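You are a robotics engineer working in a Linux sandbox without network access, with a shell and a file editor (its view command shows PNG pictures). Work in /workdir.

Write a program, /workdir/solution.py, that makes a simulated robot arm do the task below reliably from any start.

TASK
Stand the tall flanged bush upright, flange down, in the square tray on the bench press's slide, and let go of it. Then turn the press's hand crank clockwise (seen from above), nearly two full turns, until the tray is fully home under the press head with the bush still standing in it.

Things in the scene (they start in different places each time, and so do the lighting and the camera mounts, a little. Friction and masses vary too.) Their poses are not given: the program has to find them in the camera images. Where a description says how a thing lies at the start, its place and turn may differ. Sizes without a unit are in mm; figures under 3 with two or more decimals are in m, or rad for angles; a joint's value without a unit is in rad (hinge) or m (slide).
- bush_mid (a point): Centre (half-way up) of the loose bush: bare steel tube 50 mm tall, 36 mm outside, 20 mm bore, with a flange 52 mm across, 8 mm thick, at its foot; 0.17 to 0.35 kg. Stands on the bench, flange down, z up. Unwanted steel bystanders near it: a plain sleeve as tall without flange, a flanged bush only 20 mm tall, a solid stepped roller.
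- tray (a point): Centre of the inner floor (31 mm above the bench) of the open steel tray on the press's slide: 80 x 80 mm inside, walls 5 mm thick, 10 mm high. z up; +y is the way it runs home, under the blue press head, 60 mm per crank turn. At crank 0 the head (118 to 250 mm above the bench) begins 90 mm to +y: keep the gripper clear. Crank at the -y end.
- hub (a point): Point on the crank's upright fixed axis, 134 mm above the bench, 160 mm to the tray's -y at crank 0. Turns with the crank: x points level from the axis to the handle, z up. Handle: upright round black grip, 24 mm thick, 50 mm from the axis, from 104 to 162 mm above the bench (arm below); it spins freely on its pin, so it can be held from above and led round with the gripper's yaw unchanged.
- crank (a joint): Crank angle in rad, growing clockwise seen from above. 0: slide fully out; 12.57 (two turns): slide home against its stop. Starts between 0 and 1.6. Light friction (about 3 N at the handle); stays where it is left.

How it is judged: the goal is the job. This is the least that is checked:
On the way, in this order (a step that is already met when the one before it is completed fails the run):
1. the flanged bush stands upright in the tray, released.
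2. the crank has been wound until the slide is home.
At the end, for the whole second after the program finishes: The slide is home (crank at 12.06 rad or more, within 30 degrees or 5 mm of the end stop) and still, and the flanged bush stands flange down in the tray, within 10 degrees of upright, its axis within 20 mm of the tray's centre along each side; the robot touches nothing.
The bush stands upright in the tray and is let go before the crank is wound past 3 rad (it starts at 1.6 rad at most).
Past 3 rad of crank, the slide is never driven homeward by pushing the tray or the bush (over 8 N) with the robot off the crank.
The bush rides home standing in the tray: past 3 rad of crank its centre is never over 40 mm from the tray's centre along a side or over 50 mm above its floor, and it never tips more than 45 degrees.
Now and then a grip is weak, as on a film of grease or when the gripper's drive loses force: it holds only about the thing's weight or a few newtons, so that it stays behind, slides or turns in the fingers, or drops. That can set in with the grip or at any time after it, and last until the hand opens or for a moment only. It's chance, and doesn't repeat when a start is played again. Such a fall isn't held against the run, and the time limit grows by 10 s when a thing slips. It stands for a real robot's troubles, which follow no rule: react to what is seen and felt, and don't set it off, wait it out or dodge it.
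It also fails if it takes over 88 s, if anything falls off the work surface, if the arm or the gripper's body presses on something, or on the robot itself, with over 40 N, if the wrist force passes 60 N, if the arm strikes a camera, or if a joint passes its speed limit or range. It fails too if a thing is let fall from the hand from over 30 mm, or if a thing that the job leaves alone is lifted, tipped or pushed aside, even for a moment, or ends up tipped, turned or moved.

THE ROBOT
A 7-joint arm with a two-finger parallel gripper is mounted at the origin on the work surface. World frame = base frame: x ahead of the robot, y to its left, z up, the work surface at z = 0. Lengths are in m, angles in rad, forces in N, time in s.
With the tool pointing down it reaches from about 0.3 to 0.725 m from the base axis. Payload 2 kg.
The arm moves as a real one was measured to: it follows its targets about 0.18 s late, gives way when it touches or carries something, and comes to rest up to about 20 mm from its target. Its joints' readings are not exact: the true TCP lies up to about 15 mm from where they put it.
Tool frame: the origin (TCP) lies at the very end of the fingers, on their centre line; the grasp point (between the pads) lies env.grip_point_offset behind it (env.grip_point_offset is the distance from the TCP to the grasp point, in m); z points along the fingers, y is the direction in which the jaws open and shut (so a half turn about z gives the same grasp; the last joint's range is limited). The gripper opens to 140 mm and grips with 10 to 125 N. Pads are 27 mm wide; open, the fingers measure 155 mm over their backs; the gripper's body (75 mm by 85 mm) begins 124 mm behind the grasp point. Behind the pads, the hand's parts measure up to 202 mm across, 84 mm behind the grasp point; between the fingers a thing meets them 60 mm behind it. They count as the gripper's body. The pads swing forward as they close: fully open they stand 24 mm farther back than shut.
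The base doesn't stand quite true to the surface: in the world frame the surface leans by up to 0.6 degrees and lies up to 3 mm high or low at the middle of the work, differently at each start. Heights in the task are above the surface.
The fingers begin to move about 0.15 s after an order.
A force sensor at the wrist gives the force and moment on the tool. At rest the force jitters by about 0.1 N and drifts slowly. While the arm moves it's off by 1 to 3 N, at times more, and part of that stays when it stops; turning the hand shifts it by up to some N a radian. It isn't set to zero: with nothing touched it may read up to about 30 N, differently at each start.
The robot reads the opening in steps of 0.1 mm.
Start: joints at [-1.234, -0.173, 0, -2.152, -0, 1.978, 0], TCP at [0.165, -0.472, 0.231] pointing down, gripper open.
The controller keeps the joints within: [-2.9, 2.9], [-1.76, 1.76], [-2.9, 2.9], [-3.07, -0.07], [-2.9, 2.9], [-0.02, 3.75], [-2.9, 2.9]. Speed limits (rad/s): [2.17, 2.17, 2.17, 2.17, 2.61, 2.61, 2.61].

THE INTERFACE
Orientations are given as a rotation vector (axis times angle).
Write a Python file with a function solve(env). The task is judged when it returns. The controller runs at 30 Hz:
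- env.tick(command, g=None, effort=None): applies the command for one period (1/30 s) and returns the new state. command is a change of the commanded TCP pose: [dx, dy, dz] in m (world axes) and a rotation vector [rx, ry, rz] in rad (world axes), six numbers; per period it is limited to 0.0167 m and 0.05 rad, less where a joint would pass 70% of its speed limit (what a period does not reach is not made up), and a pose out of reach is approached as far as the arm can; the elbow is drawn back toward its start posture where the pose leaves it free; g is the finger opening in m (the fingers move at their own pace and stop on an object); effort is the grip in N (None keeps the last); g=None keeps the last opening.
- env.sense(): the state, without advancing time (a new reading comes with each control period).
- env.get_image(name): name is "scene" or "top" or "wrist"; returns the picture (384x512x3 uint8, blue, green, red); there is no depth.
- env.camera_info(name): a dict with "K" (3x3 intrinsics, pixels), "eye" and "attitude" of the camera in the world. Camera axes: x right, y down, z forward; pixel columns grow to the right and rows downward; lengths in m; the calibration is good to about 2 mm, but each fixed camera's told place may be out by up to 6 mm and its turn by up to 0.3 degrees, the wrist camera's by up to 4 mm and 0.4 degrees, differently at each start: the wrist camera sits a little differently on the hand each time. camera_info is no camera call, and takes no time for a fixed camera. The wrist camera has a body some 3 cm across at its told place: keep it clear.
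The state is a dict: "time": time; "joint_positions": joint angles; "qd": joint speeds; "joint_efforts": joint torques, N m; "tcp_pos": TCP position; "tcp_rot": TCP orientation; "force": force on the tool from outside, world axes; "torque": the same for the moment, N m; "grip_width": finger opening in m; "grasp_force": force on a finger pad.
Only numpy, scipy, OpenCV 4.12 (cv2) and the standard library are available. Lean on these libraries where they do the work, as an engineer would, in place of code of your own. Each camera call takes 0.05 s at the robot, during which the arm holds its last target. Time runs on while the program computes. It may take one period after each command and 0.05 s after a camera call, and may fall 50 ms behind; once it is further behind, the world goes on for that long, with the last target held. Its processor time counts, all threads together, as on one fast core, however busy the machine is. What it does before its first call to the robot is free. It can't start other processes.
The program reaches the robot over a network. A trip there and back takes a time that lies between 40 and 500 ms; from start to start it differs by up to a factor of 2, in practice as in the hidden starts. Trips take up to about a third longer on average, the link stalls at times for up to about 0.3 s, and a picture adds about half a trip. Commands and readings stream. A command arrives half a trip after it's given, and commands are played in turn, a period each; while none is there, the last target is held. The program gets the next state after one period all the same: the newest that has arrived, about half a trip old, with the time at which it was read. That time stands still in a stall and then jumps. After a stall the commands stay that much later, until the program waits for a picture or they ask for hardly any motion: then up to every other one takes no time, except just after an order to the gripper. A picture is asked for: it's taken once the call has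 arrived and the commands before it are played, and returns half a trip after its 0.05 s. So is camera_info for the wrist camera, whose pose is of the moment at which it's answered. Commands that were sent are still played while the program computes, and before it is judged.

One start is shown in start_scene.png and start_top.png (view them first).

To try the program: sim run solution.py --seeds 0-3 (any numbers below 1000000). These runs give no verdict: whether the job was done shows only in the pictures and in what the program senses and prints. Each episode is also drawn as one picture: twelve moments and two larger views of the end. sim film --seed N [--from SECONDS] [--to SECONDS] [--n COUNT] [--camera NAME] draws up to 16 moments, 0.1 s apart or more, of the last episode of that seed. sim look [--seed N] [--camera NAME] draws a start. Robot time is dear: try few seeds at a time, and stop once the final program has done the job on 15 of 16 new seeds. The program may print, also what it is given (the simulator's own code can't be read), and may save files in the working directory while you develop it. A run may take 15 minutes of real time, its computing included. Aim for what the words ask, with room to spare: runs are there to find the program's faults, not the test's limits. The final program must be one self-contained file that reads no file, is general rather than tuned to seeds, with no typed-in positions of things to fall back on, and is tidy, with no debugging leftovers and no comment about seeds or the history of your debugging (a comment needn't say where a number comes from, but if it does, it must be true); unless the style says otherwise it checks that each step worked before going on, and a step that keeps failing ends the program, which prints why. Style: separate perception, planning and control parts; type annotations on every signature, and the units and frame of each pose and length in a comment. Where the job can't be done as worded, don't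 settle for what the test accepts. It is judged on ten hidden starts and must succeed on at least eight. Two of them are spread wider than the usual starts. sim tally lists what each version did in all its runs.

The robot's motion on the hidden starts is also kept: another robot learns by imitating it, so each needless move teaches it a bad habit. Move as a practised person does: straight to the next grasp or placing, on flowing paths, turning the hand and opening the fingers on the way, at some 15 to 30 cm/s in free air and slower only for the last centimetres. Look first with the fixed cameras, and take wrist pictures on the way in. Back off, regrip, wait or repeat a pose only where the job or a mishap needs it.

View /workdir/start_scene.png

View /workdir/start_top.png

```bash
cd /workdir; ls -la; sim --help; nproc; python3 -V; python3 -c "import scipy,numpy;print(scipy.__version__,numpy.__version__)"; python3 -c "import matplotlib"
```

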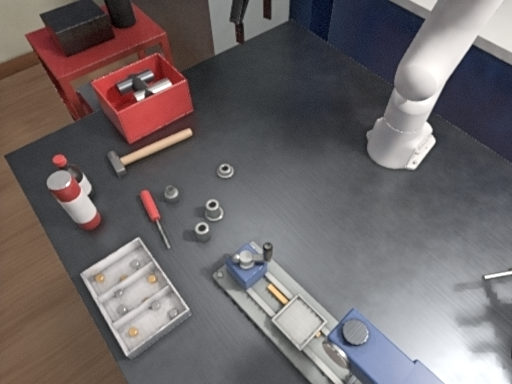

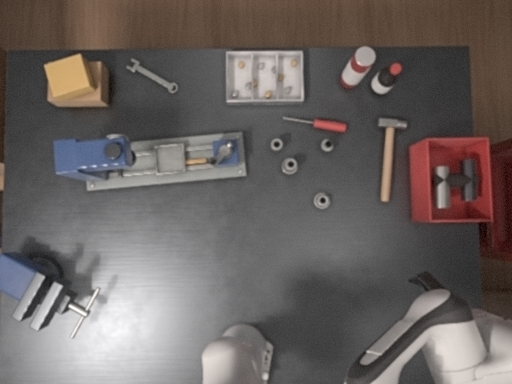

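```text
total 544
drwxr-xr-x  3 agent agent   4096 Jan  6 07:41 .
drwxr-xr-x 23 root  root    4096 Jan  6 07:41 ..
drwxr-xr-x  2 agent agent   4096 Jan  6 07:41 pics
-rw-r--r--  1 agent agent 276487 Jan  1  1970 start_scene.png
-rw-r--r--  1 agent agent 263886 Jan  1  1970 start_top.png
usage: sim [-h] {run,look,film,tally} ...

positional arguments:
  {run,look,film,tally}

options:
  -h, --help            show this help message and exit
4
Python 3.13.15
1.16.1 2.3.5
Traceback (most recent call last):
  File "<string>", line 1, in <module>
    import matplotlib
ModuleNotFoundError: No module named 'matplotlib'
```

```bash
cd /workdir; for c in run look film tally; do sim $c --help; done; ls pics; sim tally; python3 -c "
import cv2
for n in ['scene','top']:
    a=cv2.imread(f'start_{n}.png'); print(a.shape)
    cv2.imwrite(f'/tmp/{n}.png',cv2.resize(a,None,fx=3,fy=3,interpolation=cv2.INTER_CUBIC))
"
```

View /tmp/scene.png

View /tmp/top.png

```text
usage: sim run [-h] [--seeds SEEDS] [--film] program

positional arguments:
  program

options:
  -h, --help     show this help message and exit
  --seeds SEEDS
  --film
usage: sim look [-h] [--seed SEED] [--camera CAMERA]

options:
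  -h, --help       show this help message and exit
  --seed SEED
  --camera CAMERA
usage: sim film [-h] [--seed SEED] [--from START] [--to STOP] [--n N]
                [--camera CAMERA]

options:
  -h, --help       show this help message and exit
  --seed SEED
  --from START
  --to STOP
  --n N
  --camera CAMERA
usage: sim tally [-h] [program]

positional arguments:
  program

options:
  -h, --help  show this help message and exit
no runs yet
(384, 512, 3)
(384, 512, 3)
```

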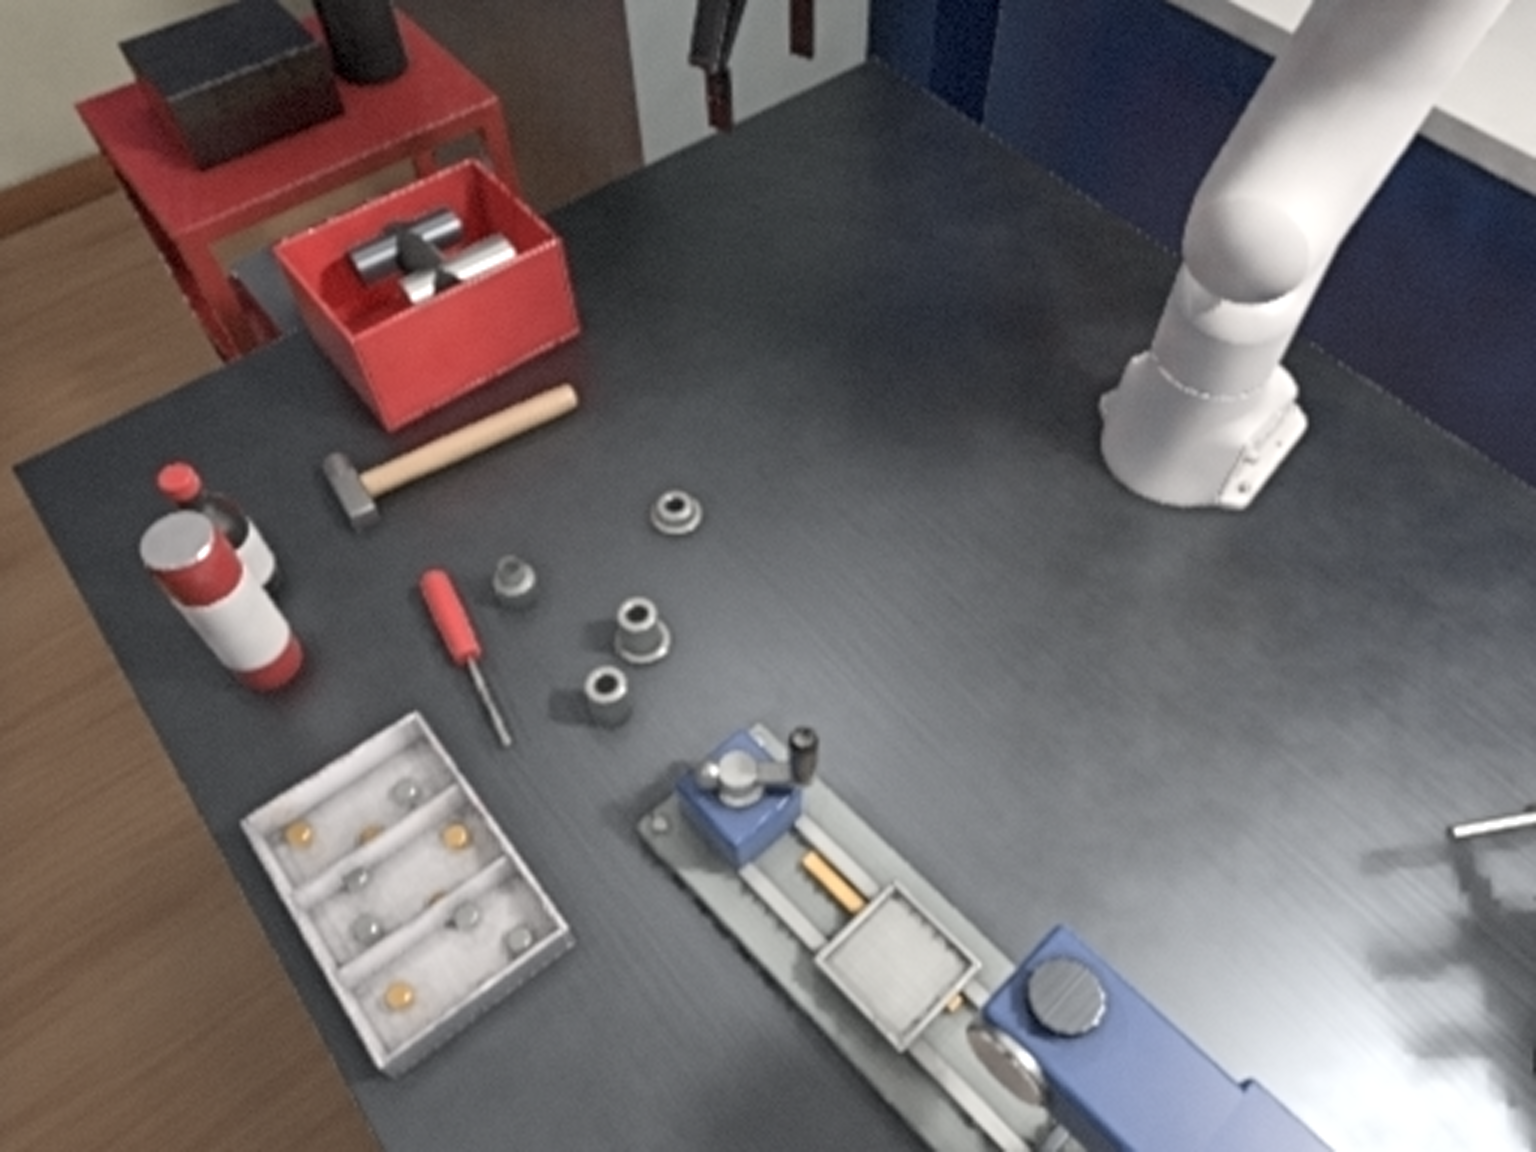

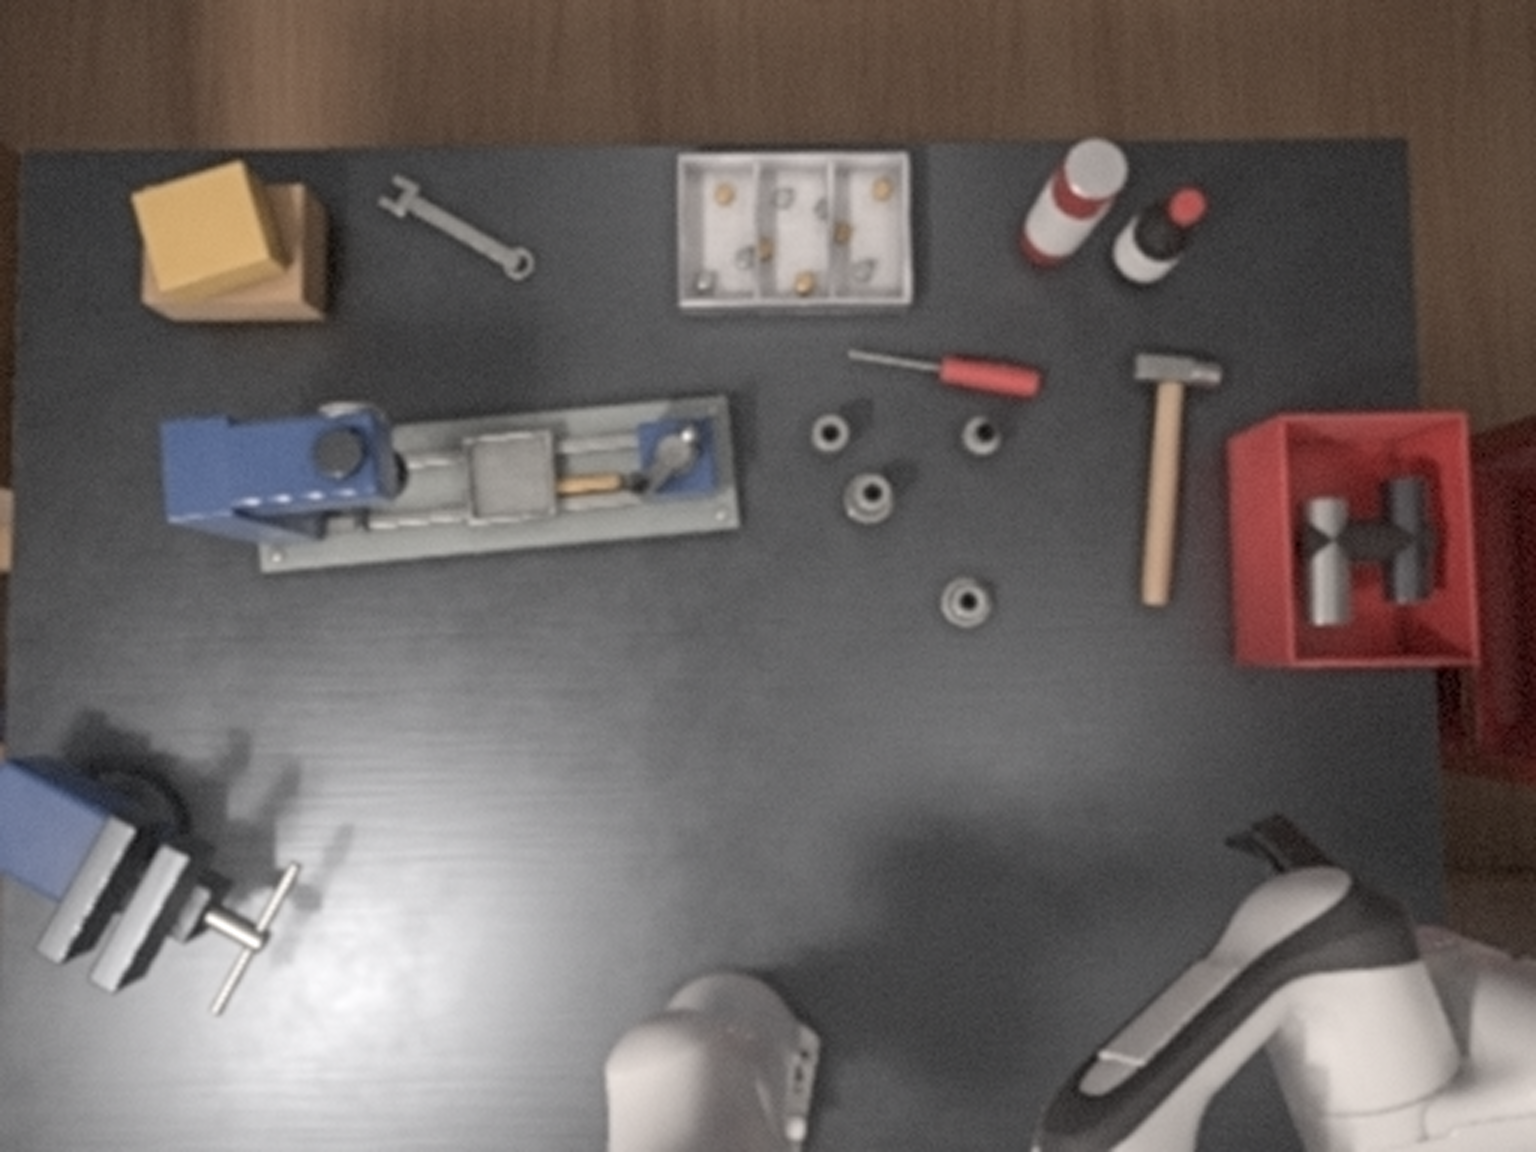

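```bash
cd /workdir; mkdir -p dev data; time sim look --seed 1; sim look --seed 1 --camera wrist; sim look --seed 1 --camera top; ls pics
cat > dev/grab.py <<'E'
import numpy as np, pickle, time, os, cv2
def solve(env):
    d={}
    s=env.sense(); print(s, env.grip_point_offset, [a for a in dir(env) if not a.startswith('_')])
    for n in ['scene','top','wrist']:
        d[n]=(env.get_image(n), env.camera_info(n)); print(n,d[n][1], env.sense()['time'])
    d['s']=s
    i=0
    while os.path.exists(f'/workdir/data/g{i}.pkl'): i+=1
    pickle.dump(d,open(f'/workdir/data/g{i}.pkl','wb'))
E
time sim run dev/grab.py --seeds 0; ls data pics
```

```text
picture: /workdir/pics/look_1.png
picture: /workdir/pics/look_2.png
picture: /workdir/pics/look_3.png
look_1.png
look_2.png
look_3.png
seed 0: ran (2.03 s)
  peaks (forces smoothed over 0.04 s; joint_speed as a share of its limit): {'wrist_N': 0.07, 'joint_speed': 0.0}
  printed:
    {'time': 0.0, 'joint_positions': array([-1.23400133e+00, -1.67027859e-01,  1.21717030e-05, -2.15085681e+00,
           -1.84168201e-07,  1.97836497e+00,  2.53674175e-06]), 'qd': array([-0.00342566, -0.00086487, -0.00309534,  0.00026029,  0.00173361,
            0.00576627,  0.00055865]), 'joint_efforts': array([ -0.05818936, -26.46199406,  -0.24195582,  24.33429257,
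             0.63820329,   2.66748851,  -0.06218124]), 'tcp_pos': array([ 0.1651451 , -0.47164398,  0.22840563]), 'tcp_rot': array([-2.55976327,  1.81585384,  0.00699527]), 'force': array([  7.40998159,  14.42228595, -24.16882973]), 'torque': array([ 0.45798403, -0.02366696,  0.12470159]), 'grasp_force': 0.0, 'grip_width': 0.140049} 0.0188 ['MotionError', 'camera_info', 'get_image', 'grip_point_offset', 'sense', 'tick']
    scene {'K': array([[373.48640281,   0.        , 260.65134097],
           [  0.        , 373.48640281, 194.95662014],
           [  0.        ,   0.        ,   1.        ]]), 'eye': array([0.79314207, 0.35473667, 0.8967514 ]), 'attitude': array([-0.93839815, -2.67208728,  0.79156254])} 0.1417
    top {'K': array([[407.14638999,   0.        , 255.83151195],
           [  0.        , 407.14638999, 191.18878747],
           [  0.        ,   0.        ,   1.        ]]), 'eye': array([ 0.39462233, -0.05962533,  1.2553992 ]), 'attitude': array([-2.17462084,  2.19094354, -0.07607567])} 0.3667
    wrist {'K': array([[396.12001479,   0.        , 252.76457611],
           [  0.        , 396.12001479, 197.33019647],
           [  0.        ,   0.        ,   1.        ]]), 'eye': array([ 0.14189185, -0.40500389,  0.45325578]), 'attitude': array([2.89158469, 0.49161337, 0.05356371])} 0.675
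1 run
data:
g0.pkl

pics:
look_1.png
look_2.png
look_3.png

real	0m1.989s
user	0m0.020s
sys	0m0.008s

real	0m3.386s
user	0m0.022s
sys	0m0.004s
```

```bash
cd /workdir; sim run dev/grab.py --seeds 1-15 | grep -E "^seed|scene|top |wrist |eye" | cut -c1-250; ls data pics; python3 - <<'E'
import pickle,cv2,numpy as np,glob
ds=[pickle.load(open(f'data/g{i}.pkl','rb')) for i in range(16)]
for n in ['scene','top','wrist']:
    ims=[d[n][0] for d in ds]
    cv2.imwrite(f'/tmp/{n}.png',np.vstack([np.hstack(ims[i*4:i*4+4]) for i in range(4)]))
E
```

View /tmp/top.png

View /tmp/scene.png

View /workdir/pics/look_2.png

```text
seed 1: ran (2.12 s)
    scene {'K': array([[373.48640281,   0.        , 260.65134097],
           [  0.        ,   0.        ,   1.        ]]), 'eye': array([0.80282694, 0.3387738 , 0.85045287]), 'attitude': array([-0.99253215, -2.63627457,  0.79292375])} 0.1667
    top {'K': array([[407.14638999,   0.        , 255.83151195],
           [  0.        ,   0.        ,   1.        ]]), 'eye': array([ 0.38745401, -0.04136652,  1.27443235]), 'attitude': array([-2.16078675,  2.20491626, -0.08045755])} 0.4
    wrist {'K': array([[396.12001479,   0.        , 252.76457611],
           [  0.        ,   0.        ,   1.        ]]), 'eye': array([ 0.14188971, -0.4050033 ,  0.45325886]), 'attitude': array([2.89157894, 0.49159852, 0.05356626])} 0.7583
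seed 2: ran (2.34 s)
    scene {'K': array([[373.48640281,   0.        , 260.65134097],
           [  0.        ,   0.        ,   1.        ]]), 'eye': array([0.81074247, 0.35977936, 0.88049249]), 'attitude': array([-0.96485157, -2.66377867,  0.82630182])} 0.25
    top {'K': array([[407.14638999,   0.        , 255.83151195],
           [  0.        ,   0.        ,   1.        ]]), 'eye': array([ 0.3860791 , -0.03398229,  1.27850495]), 'attitude': array([-2.20599017,  2.17246384, -0.10769417])} 0.5333
    wrist {'K': array([[396.12001479,   0.        , 252.76457611],
           [  0.        ,   0.        ,   1.        ]]), 'eye': array([ 0.1418994 , -0.40500008,  0.4532539 ]), 'attitude': array([2.89158379, 0.49162664, 0.05356268])} 0.9667
seed 3: ran (2.37 s)
    scene {'K': array([[373.48640281,   0.        , 260.65134097],
           [  0.        ,   0.        ,   1.        ]]), 'eye': array([0.80278182, 0.34790514, 0.8810679 ]), 'attitude': array([-0.97740631, -2.66814647,  0.8080251 ])} 0.2083
    top {'K': array([[407.14638999,   0.        , 255.83151195],
           [  0.        ,   0.        ,   1.        ]]), 'eye': array([ 0.38866906, -0.04558831,  1.2769563 ]), 'attitude': array([-2.2111475 ,  2.16048432, -0.05008917])} 0.525
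    wrist {'K': array([[396.12001479,   0.        , 252.76457611],
           [  0.        ,   0.        ,   1.        ]]), 'eye': array([ 0.14190547, -0.404997  ,  0.45326279]), 'attitude': array([2.89156119, 0.49165723, 0.05356831])} 0.975
seed 4: ran (2.34 s)
    scene {'K': array([[373.48640281,   0.        , 260.65134097],
           [  0.        ,   0.        ,   1.        ]]), 'eye': array([0.81425197, 0.3770718 , 0.87881758]), 'attitude': array([-1.00215416, -2.61799413,  0.83365549])} 0.225
    top {'K': array([[407.14638999,   0.        , 255.83151195],
           [  0.        ,   0.        ,   1.        ]]), 'eye': array([ 0.38547325, -0.05291092,  1.2807492 ]), 'attitude': array([-2.18603023,  2.16120172, -0.07270174])} 0.4917
    wrist {'K': array([[396.12001479,   0.        , 252.76457611],
           [  0.        ,   0.        ,   1.        ]]), 'eye': array([ 0.14189002, -0.40500281,  0.45326113]), 'attitude': array([2.8915741 , 0.49159806, 0.05356747])} 0.9333
seed 5: ran (2.21 s)
    scene {'K': array([[373.48640281,   0.        , 260.65134097],
           [  0.        ,   0.        ,   1.        ]]), 'eye': array([0.79947673, 0.33996456, 0.88017344]), 'attitude': array([-0.89224431, -2.68788264,  0.79478872])} 0.1167
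    top {'K': array([[407.14638999,   0.        , 255.83151195],
           [  0.        ,   0.        ,   1.        ]]), 'eye': array([ 0.38708654, -0.04108762,  1.26411681]), 'attitude': array([-2.17396602,  2.20879288, -0.08489567])} 0.5167
    wrist {'K': array([[396.12001479,   0.        , 252.76457611],
           [  0.        ,   0.        ,   1.        ]]), 'eye': array([ 0.14189646, -0.405002  ,  0.45325151]), 'attitude': array([2.89159027, 0.49162166, 0.05356155])} 0.85
seed 6: ran (2.18 s)
    scene {'K': array([[373.48640281,   0.        , 260.65134097],
           [  0.        ,   0.        ,   1.        ]]), 'eye': array([0.80095549, 0.35238303, 0.88520188]), 'attitude': array([-0.97012301, -2.65854481,  0.79080677])} 0.175
    top {'K': array([[407.14638999,   0.        , 255.83151195],
           [  0.        ,   0.        ,   1.        ]]), 'eye': array([ 0.42306226, -0.05842682,  1.27005302]), 'attitude': array([-2.21042574,  2.18240213, -0.05490197])} 0.425
    wrist {'K': array([[396.12001479,   0.        , 252.76457611],
           [  0.        ,   0.        ,   1.        ]]), 'eye': array([ 0.1418896 , -0.40500439,  0.45325685]), 'attitude': array([2.89158385, 0.49159901, 0.05356508])} 0.8167
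seed 7: ran (2.37 s)
    scene {'K': array([[373.48640281,   0.        , 260.65134097],
           [  0.        ,   0.        ,   1.        ]]), 'eye': array([0.7832169 , 0.33558722, 0.85885505]), 'attitude': array([-0.96296642, -2.67325221,  0.81472418])} 0.2083
    top {'K': array([[407.14638999,   0.        , 255.83151195],
           [  0.        ,   0.        ,   1.        ]]), 'eye': array([ 0.3678009 , -0.06171042,  1.25869634]), 'attitude': array([-2.19495787,  2.13235916, -0.07249215])} 0.5333
    wrist {'K': array([[396.12001479,   0.        , 252.76457611],
           [  0.        ,   0.        ,   1.        ]]), 'eye': array([ 0.14190517, -0.40500171,  0.45325444]), 'attitude': array([2.89158162, 0.49164342, 0.05356338])} 0.9917
seed 8: ran (2.18 s)
    scene {'K': array([[373.48640281,   0.        , 260.65134097],
           [  0.        ,   0.        ,   1.        ]]), 'eye': array([0.8292468 , 0.35964614, 0.85070261]), 'attitude': array([-1.00659759, -2.5960719 ,  0.88115745])} 0.2
    top {'K': array([[407.14638999,   0.        , 255.83151195],
           [  0.        ,   0.        ,   1.        ]]), 'eye': array([ 0.4132713 , -0.03254478,  1.2696563 ]), 'attitude': array([-2.23382035,  2.18124349, -0.08635548])} 0.4417
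    wrist {'K': array([[396.12001479,   0.        , 252.76457611],
           [  0.        ,   0.        ,   1.        ]]), 'eye': array([ 0.14189109, -0.40500107,  0.45326048]), 'attitude': array([2.89157441, 0.49159717, 0.05356737])} 0.825
seed 9: ran (2.28 s)
    scene {'K': array([[373.48640281,   0.        , 260.65134097],
           [  0.        ,   0.        ,   1.        ]]), 'eye': array([0.80632065, 0.36982859, 0.86014452]), 'attitude': array([-0.92036623, -2.6634413 ,  0.83624757])} 0.1917
    top {'K': array([[407.14638999,   0.        , 255.83151195],
           [  0.        ,   0.        ,   1.        ]]), 'eye': array([ 0.39586113, -0.03819482,  1.27828998]), 'attitude': array([-2.15667538,  2.21542006, -0.09097583])} 0.4667
    wrist {'K': array([[396.12001479,   0.        , 252.76457611],
           [  0.        ,   0.        ,   1.        ]]), 'eye': array([ 0.14188923, -0.40499808,  0.45326171]), 'attitude': array([2.89157056, 0.49159672, 0.05356831])} 0.8833
seed 10: ran (2.51 s)
    scene {'K': array([[373.48640281,   0.        , 260.65134097],
           [  0.        ,   0.        ,   1.        ]]), 'eye': array([0.80209772, 0.36130194, 0.87685055]), 'attitude': array([-0.91212378, -2.69396033,  0.79289296])} 0.2333
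    top {'K': array([[407.14638999,   0.        , 255.83151195],
           [  0.        ,   0.        ,   1.        ]]), 'eye': array([ 0.42244427, -0.05665627,  1.28596093]), 'attitude': array([-2.23612841,  2.18208408, -0.03244549])} 0.5417
    wrist {'K': array([[396.12001479,   0.        , 252.76457611],
           [  0.        ,   0.        ,   1.        ]]), 'eye': array([ 0.14188878, -0.40500421,  0.45325466]), 'attitude': array([2.89158844, 0.49159986, 0.05356398])} 1.125
seed 11: ran (2.34 s)
    scene {'K': array([[373.48640281,   0.        , 260.65134097],
           [  0.        ,   0.        ,   1.        ]]), 'eye': array([0.78431599, 0.37901018, 0.87408251]), 'attitude': array([-0.93303328, -2.6674579 ,  0.83476376])} 0.2167
    top {'K': array([[407.14638999,   0.        , 255.83151195],
           [  0.        ,   0.        ,   1.        ]]), 'eye': array([ 0.37887722, -0.04600009,  1.28136603]), 'attitude': array([-2.1688668 ,  2.1828053 , -0.07534792])} 0.5083
    wrist {'K': array([[396.12001479,   0.        , 252.76457611],
           [  0.        ,   0.        ,   1.        ]]), 'eye': array([ 0.1418972 , -0.40499737,  0.4532659 ]), 'attitude': array([2.89155923, 0.49161209, 0.05356927])} 0.9583
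seed 12: ran (2.4 s)
    scene {'K': array([[373.48640281,   0.        , 260.65134097],
           [  0.        ,   0.        ,   1.        ]]), 'eye': array([0.79365139, 0.36976144, 0.88904862]), 'attitude': array([-0.89401723, -2.68858783,  0.84171515])} 0.2
    top {'K': array([[407.14638999,   0.        , 255.83151195],
           [  0.        ,   0.        ,   1.        ]]), 'eye': array([ 0.38815909, -0.02937616,  1.26774214]), 'attitude': array([-2.19736743,  2.18721123, -0.10325974])} 0.5167
    wrist {'K': array([[396.12001479,   0.        , 252.76457611],
           [  0.        ,   0.        ,   1.        ]]), 'eye': array([ 0.1418948 , -0.40499693,  0.4532697 ]), 'attitude': array([2.8915513 , 0.4916224 , 0.05357036])} 1.025
seed 13: ran (2.13 s)
    scene {'K': array([[373.48640281,   0.        , 260.65134097],
           [  0.        ,   0.        ,   1.        ]]), 'eye': array([0.82226869, 0.35843266, 0.8805328 ]), 'attitude': array([-1.03050096, -2.60616713,  0.83257572])} 0.15
    top {'K': array([[407.14638999,   0.        , 255.83151195],
           [  0.        ,   0.        ,   1.        ]]), 'eye': array([ 0.41863146, -0.04842247,  1.28095773]), 'attitude': array([-2.18317635,  2.20639108, -0.04727142])} 0.3833
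    wrist {'K': array([[396.12001479,   0.        , 252.76457611],
           [  0.        ,   0.        ,   1.        ]]), 'eye': array([ 0.14189111, -0.40500008,  0.45325496]), 'attitude': array([2.8915851 , 0.49159916, 0.05356488])} 0.7667
seed 14: ran (2.33 s)
    scene {'K': array([[373.48640281,   0.        , 260.65134097],
           [  0.        ,   0.        ,   1.        ]]), 'eye': array([0.80773378, 0.35272874, 0.8711446 ]), 'attitude': array([-0.93385963, -2.67531508,  0.79904322])} 0.2167
    top {'K': array([[407.14638999,   0.        , 255.83151195],
           [  0.        ,   0.        ,   1.        ]]), 'eye': array([ 0.40218788, -0.03773963,  1.27095427]), 'attitude': array([-2.23075425,  2.17989269, -0.0610138 ])} 0.5
    wrist {'K': array([[396.12001479,   0.        , 252.76457611],
           [  0.        ,   0.        ,   1.        ]]), 'eye': array([ 0.14189273, -0.40499713,  0.45326739]), 'attitude': array([2.89155701, 0.49161515, 0.05356948])} 0.9333
seed 15: ran (2.39 s)
    scene {'K': array([[373.48640281,   0.        , 260.65134097],
           [  0.        ,   0.        ,   1.        ]]), 'eye': array([0.79339319, 0.32841115, 0.86441025]), 'attitude': array([-0.94925733, -2.66797919,  0.76917791])} 0.2167
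    top {'K': array([[407.14638999,   0.        , 255.83151195],
           [  0.        ,   0.        ,   1.        ]]), 'eye': array([ 0.38203231, -0.04790554,  1.27649986]), 'attitude': array([-2.19665018,  2.16147169, -0.06094556])} 0.5417
    wrist {'K': array([[396.12001479,   0.        , 252.76457611],
           [  0.        ,   0.        ,   1.        ]]), 'eye': array([ 0.14189836, -0.40500492,  0.45325451]), 'attitude': array([2.89158547, 0.49162898, 0.05356219])} 1.0167
data:
g0.pkl
g1.pkl
g10.pkl
g11.pkl
g12.pkl
g13.pkl
g14.pkl
g15.pkl
g2.pkl
g3.pkl
g4.pkl
g5.pkl
g6.pkl
g7.pkl
g8.pkl
g9.pkl

pics:
look_1.png
look_2.png
look_3.png
```

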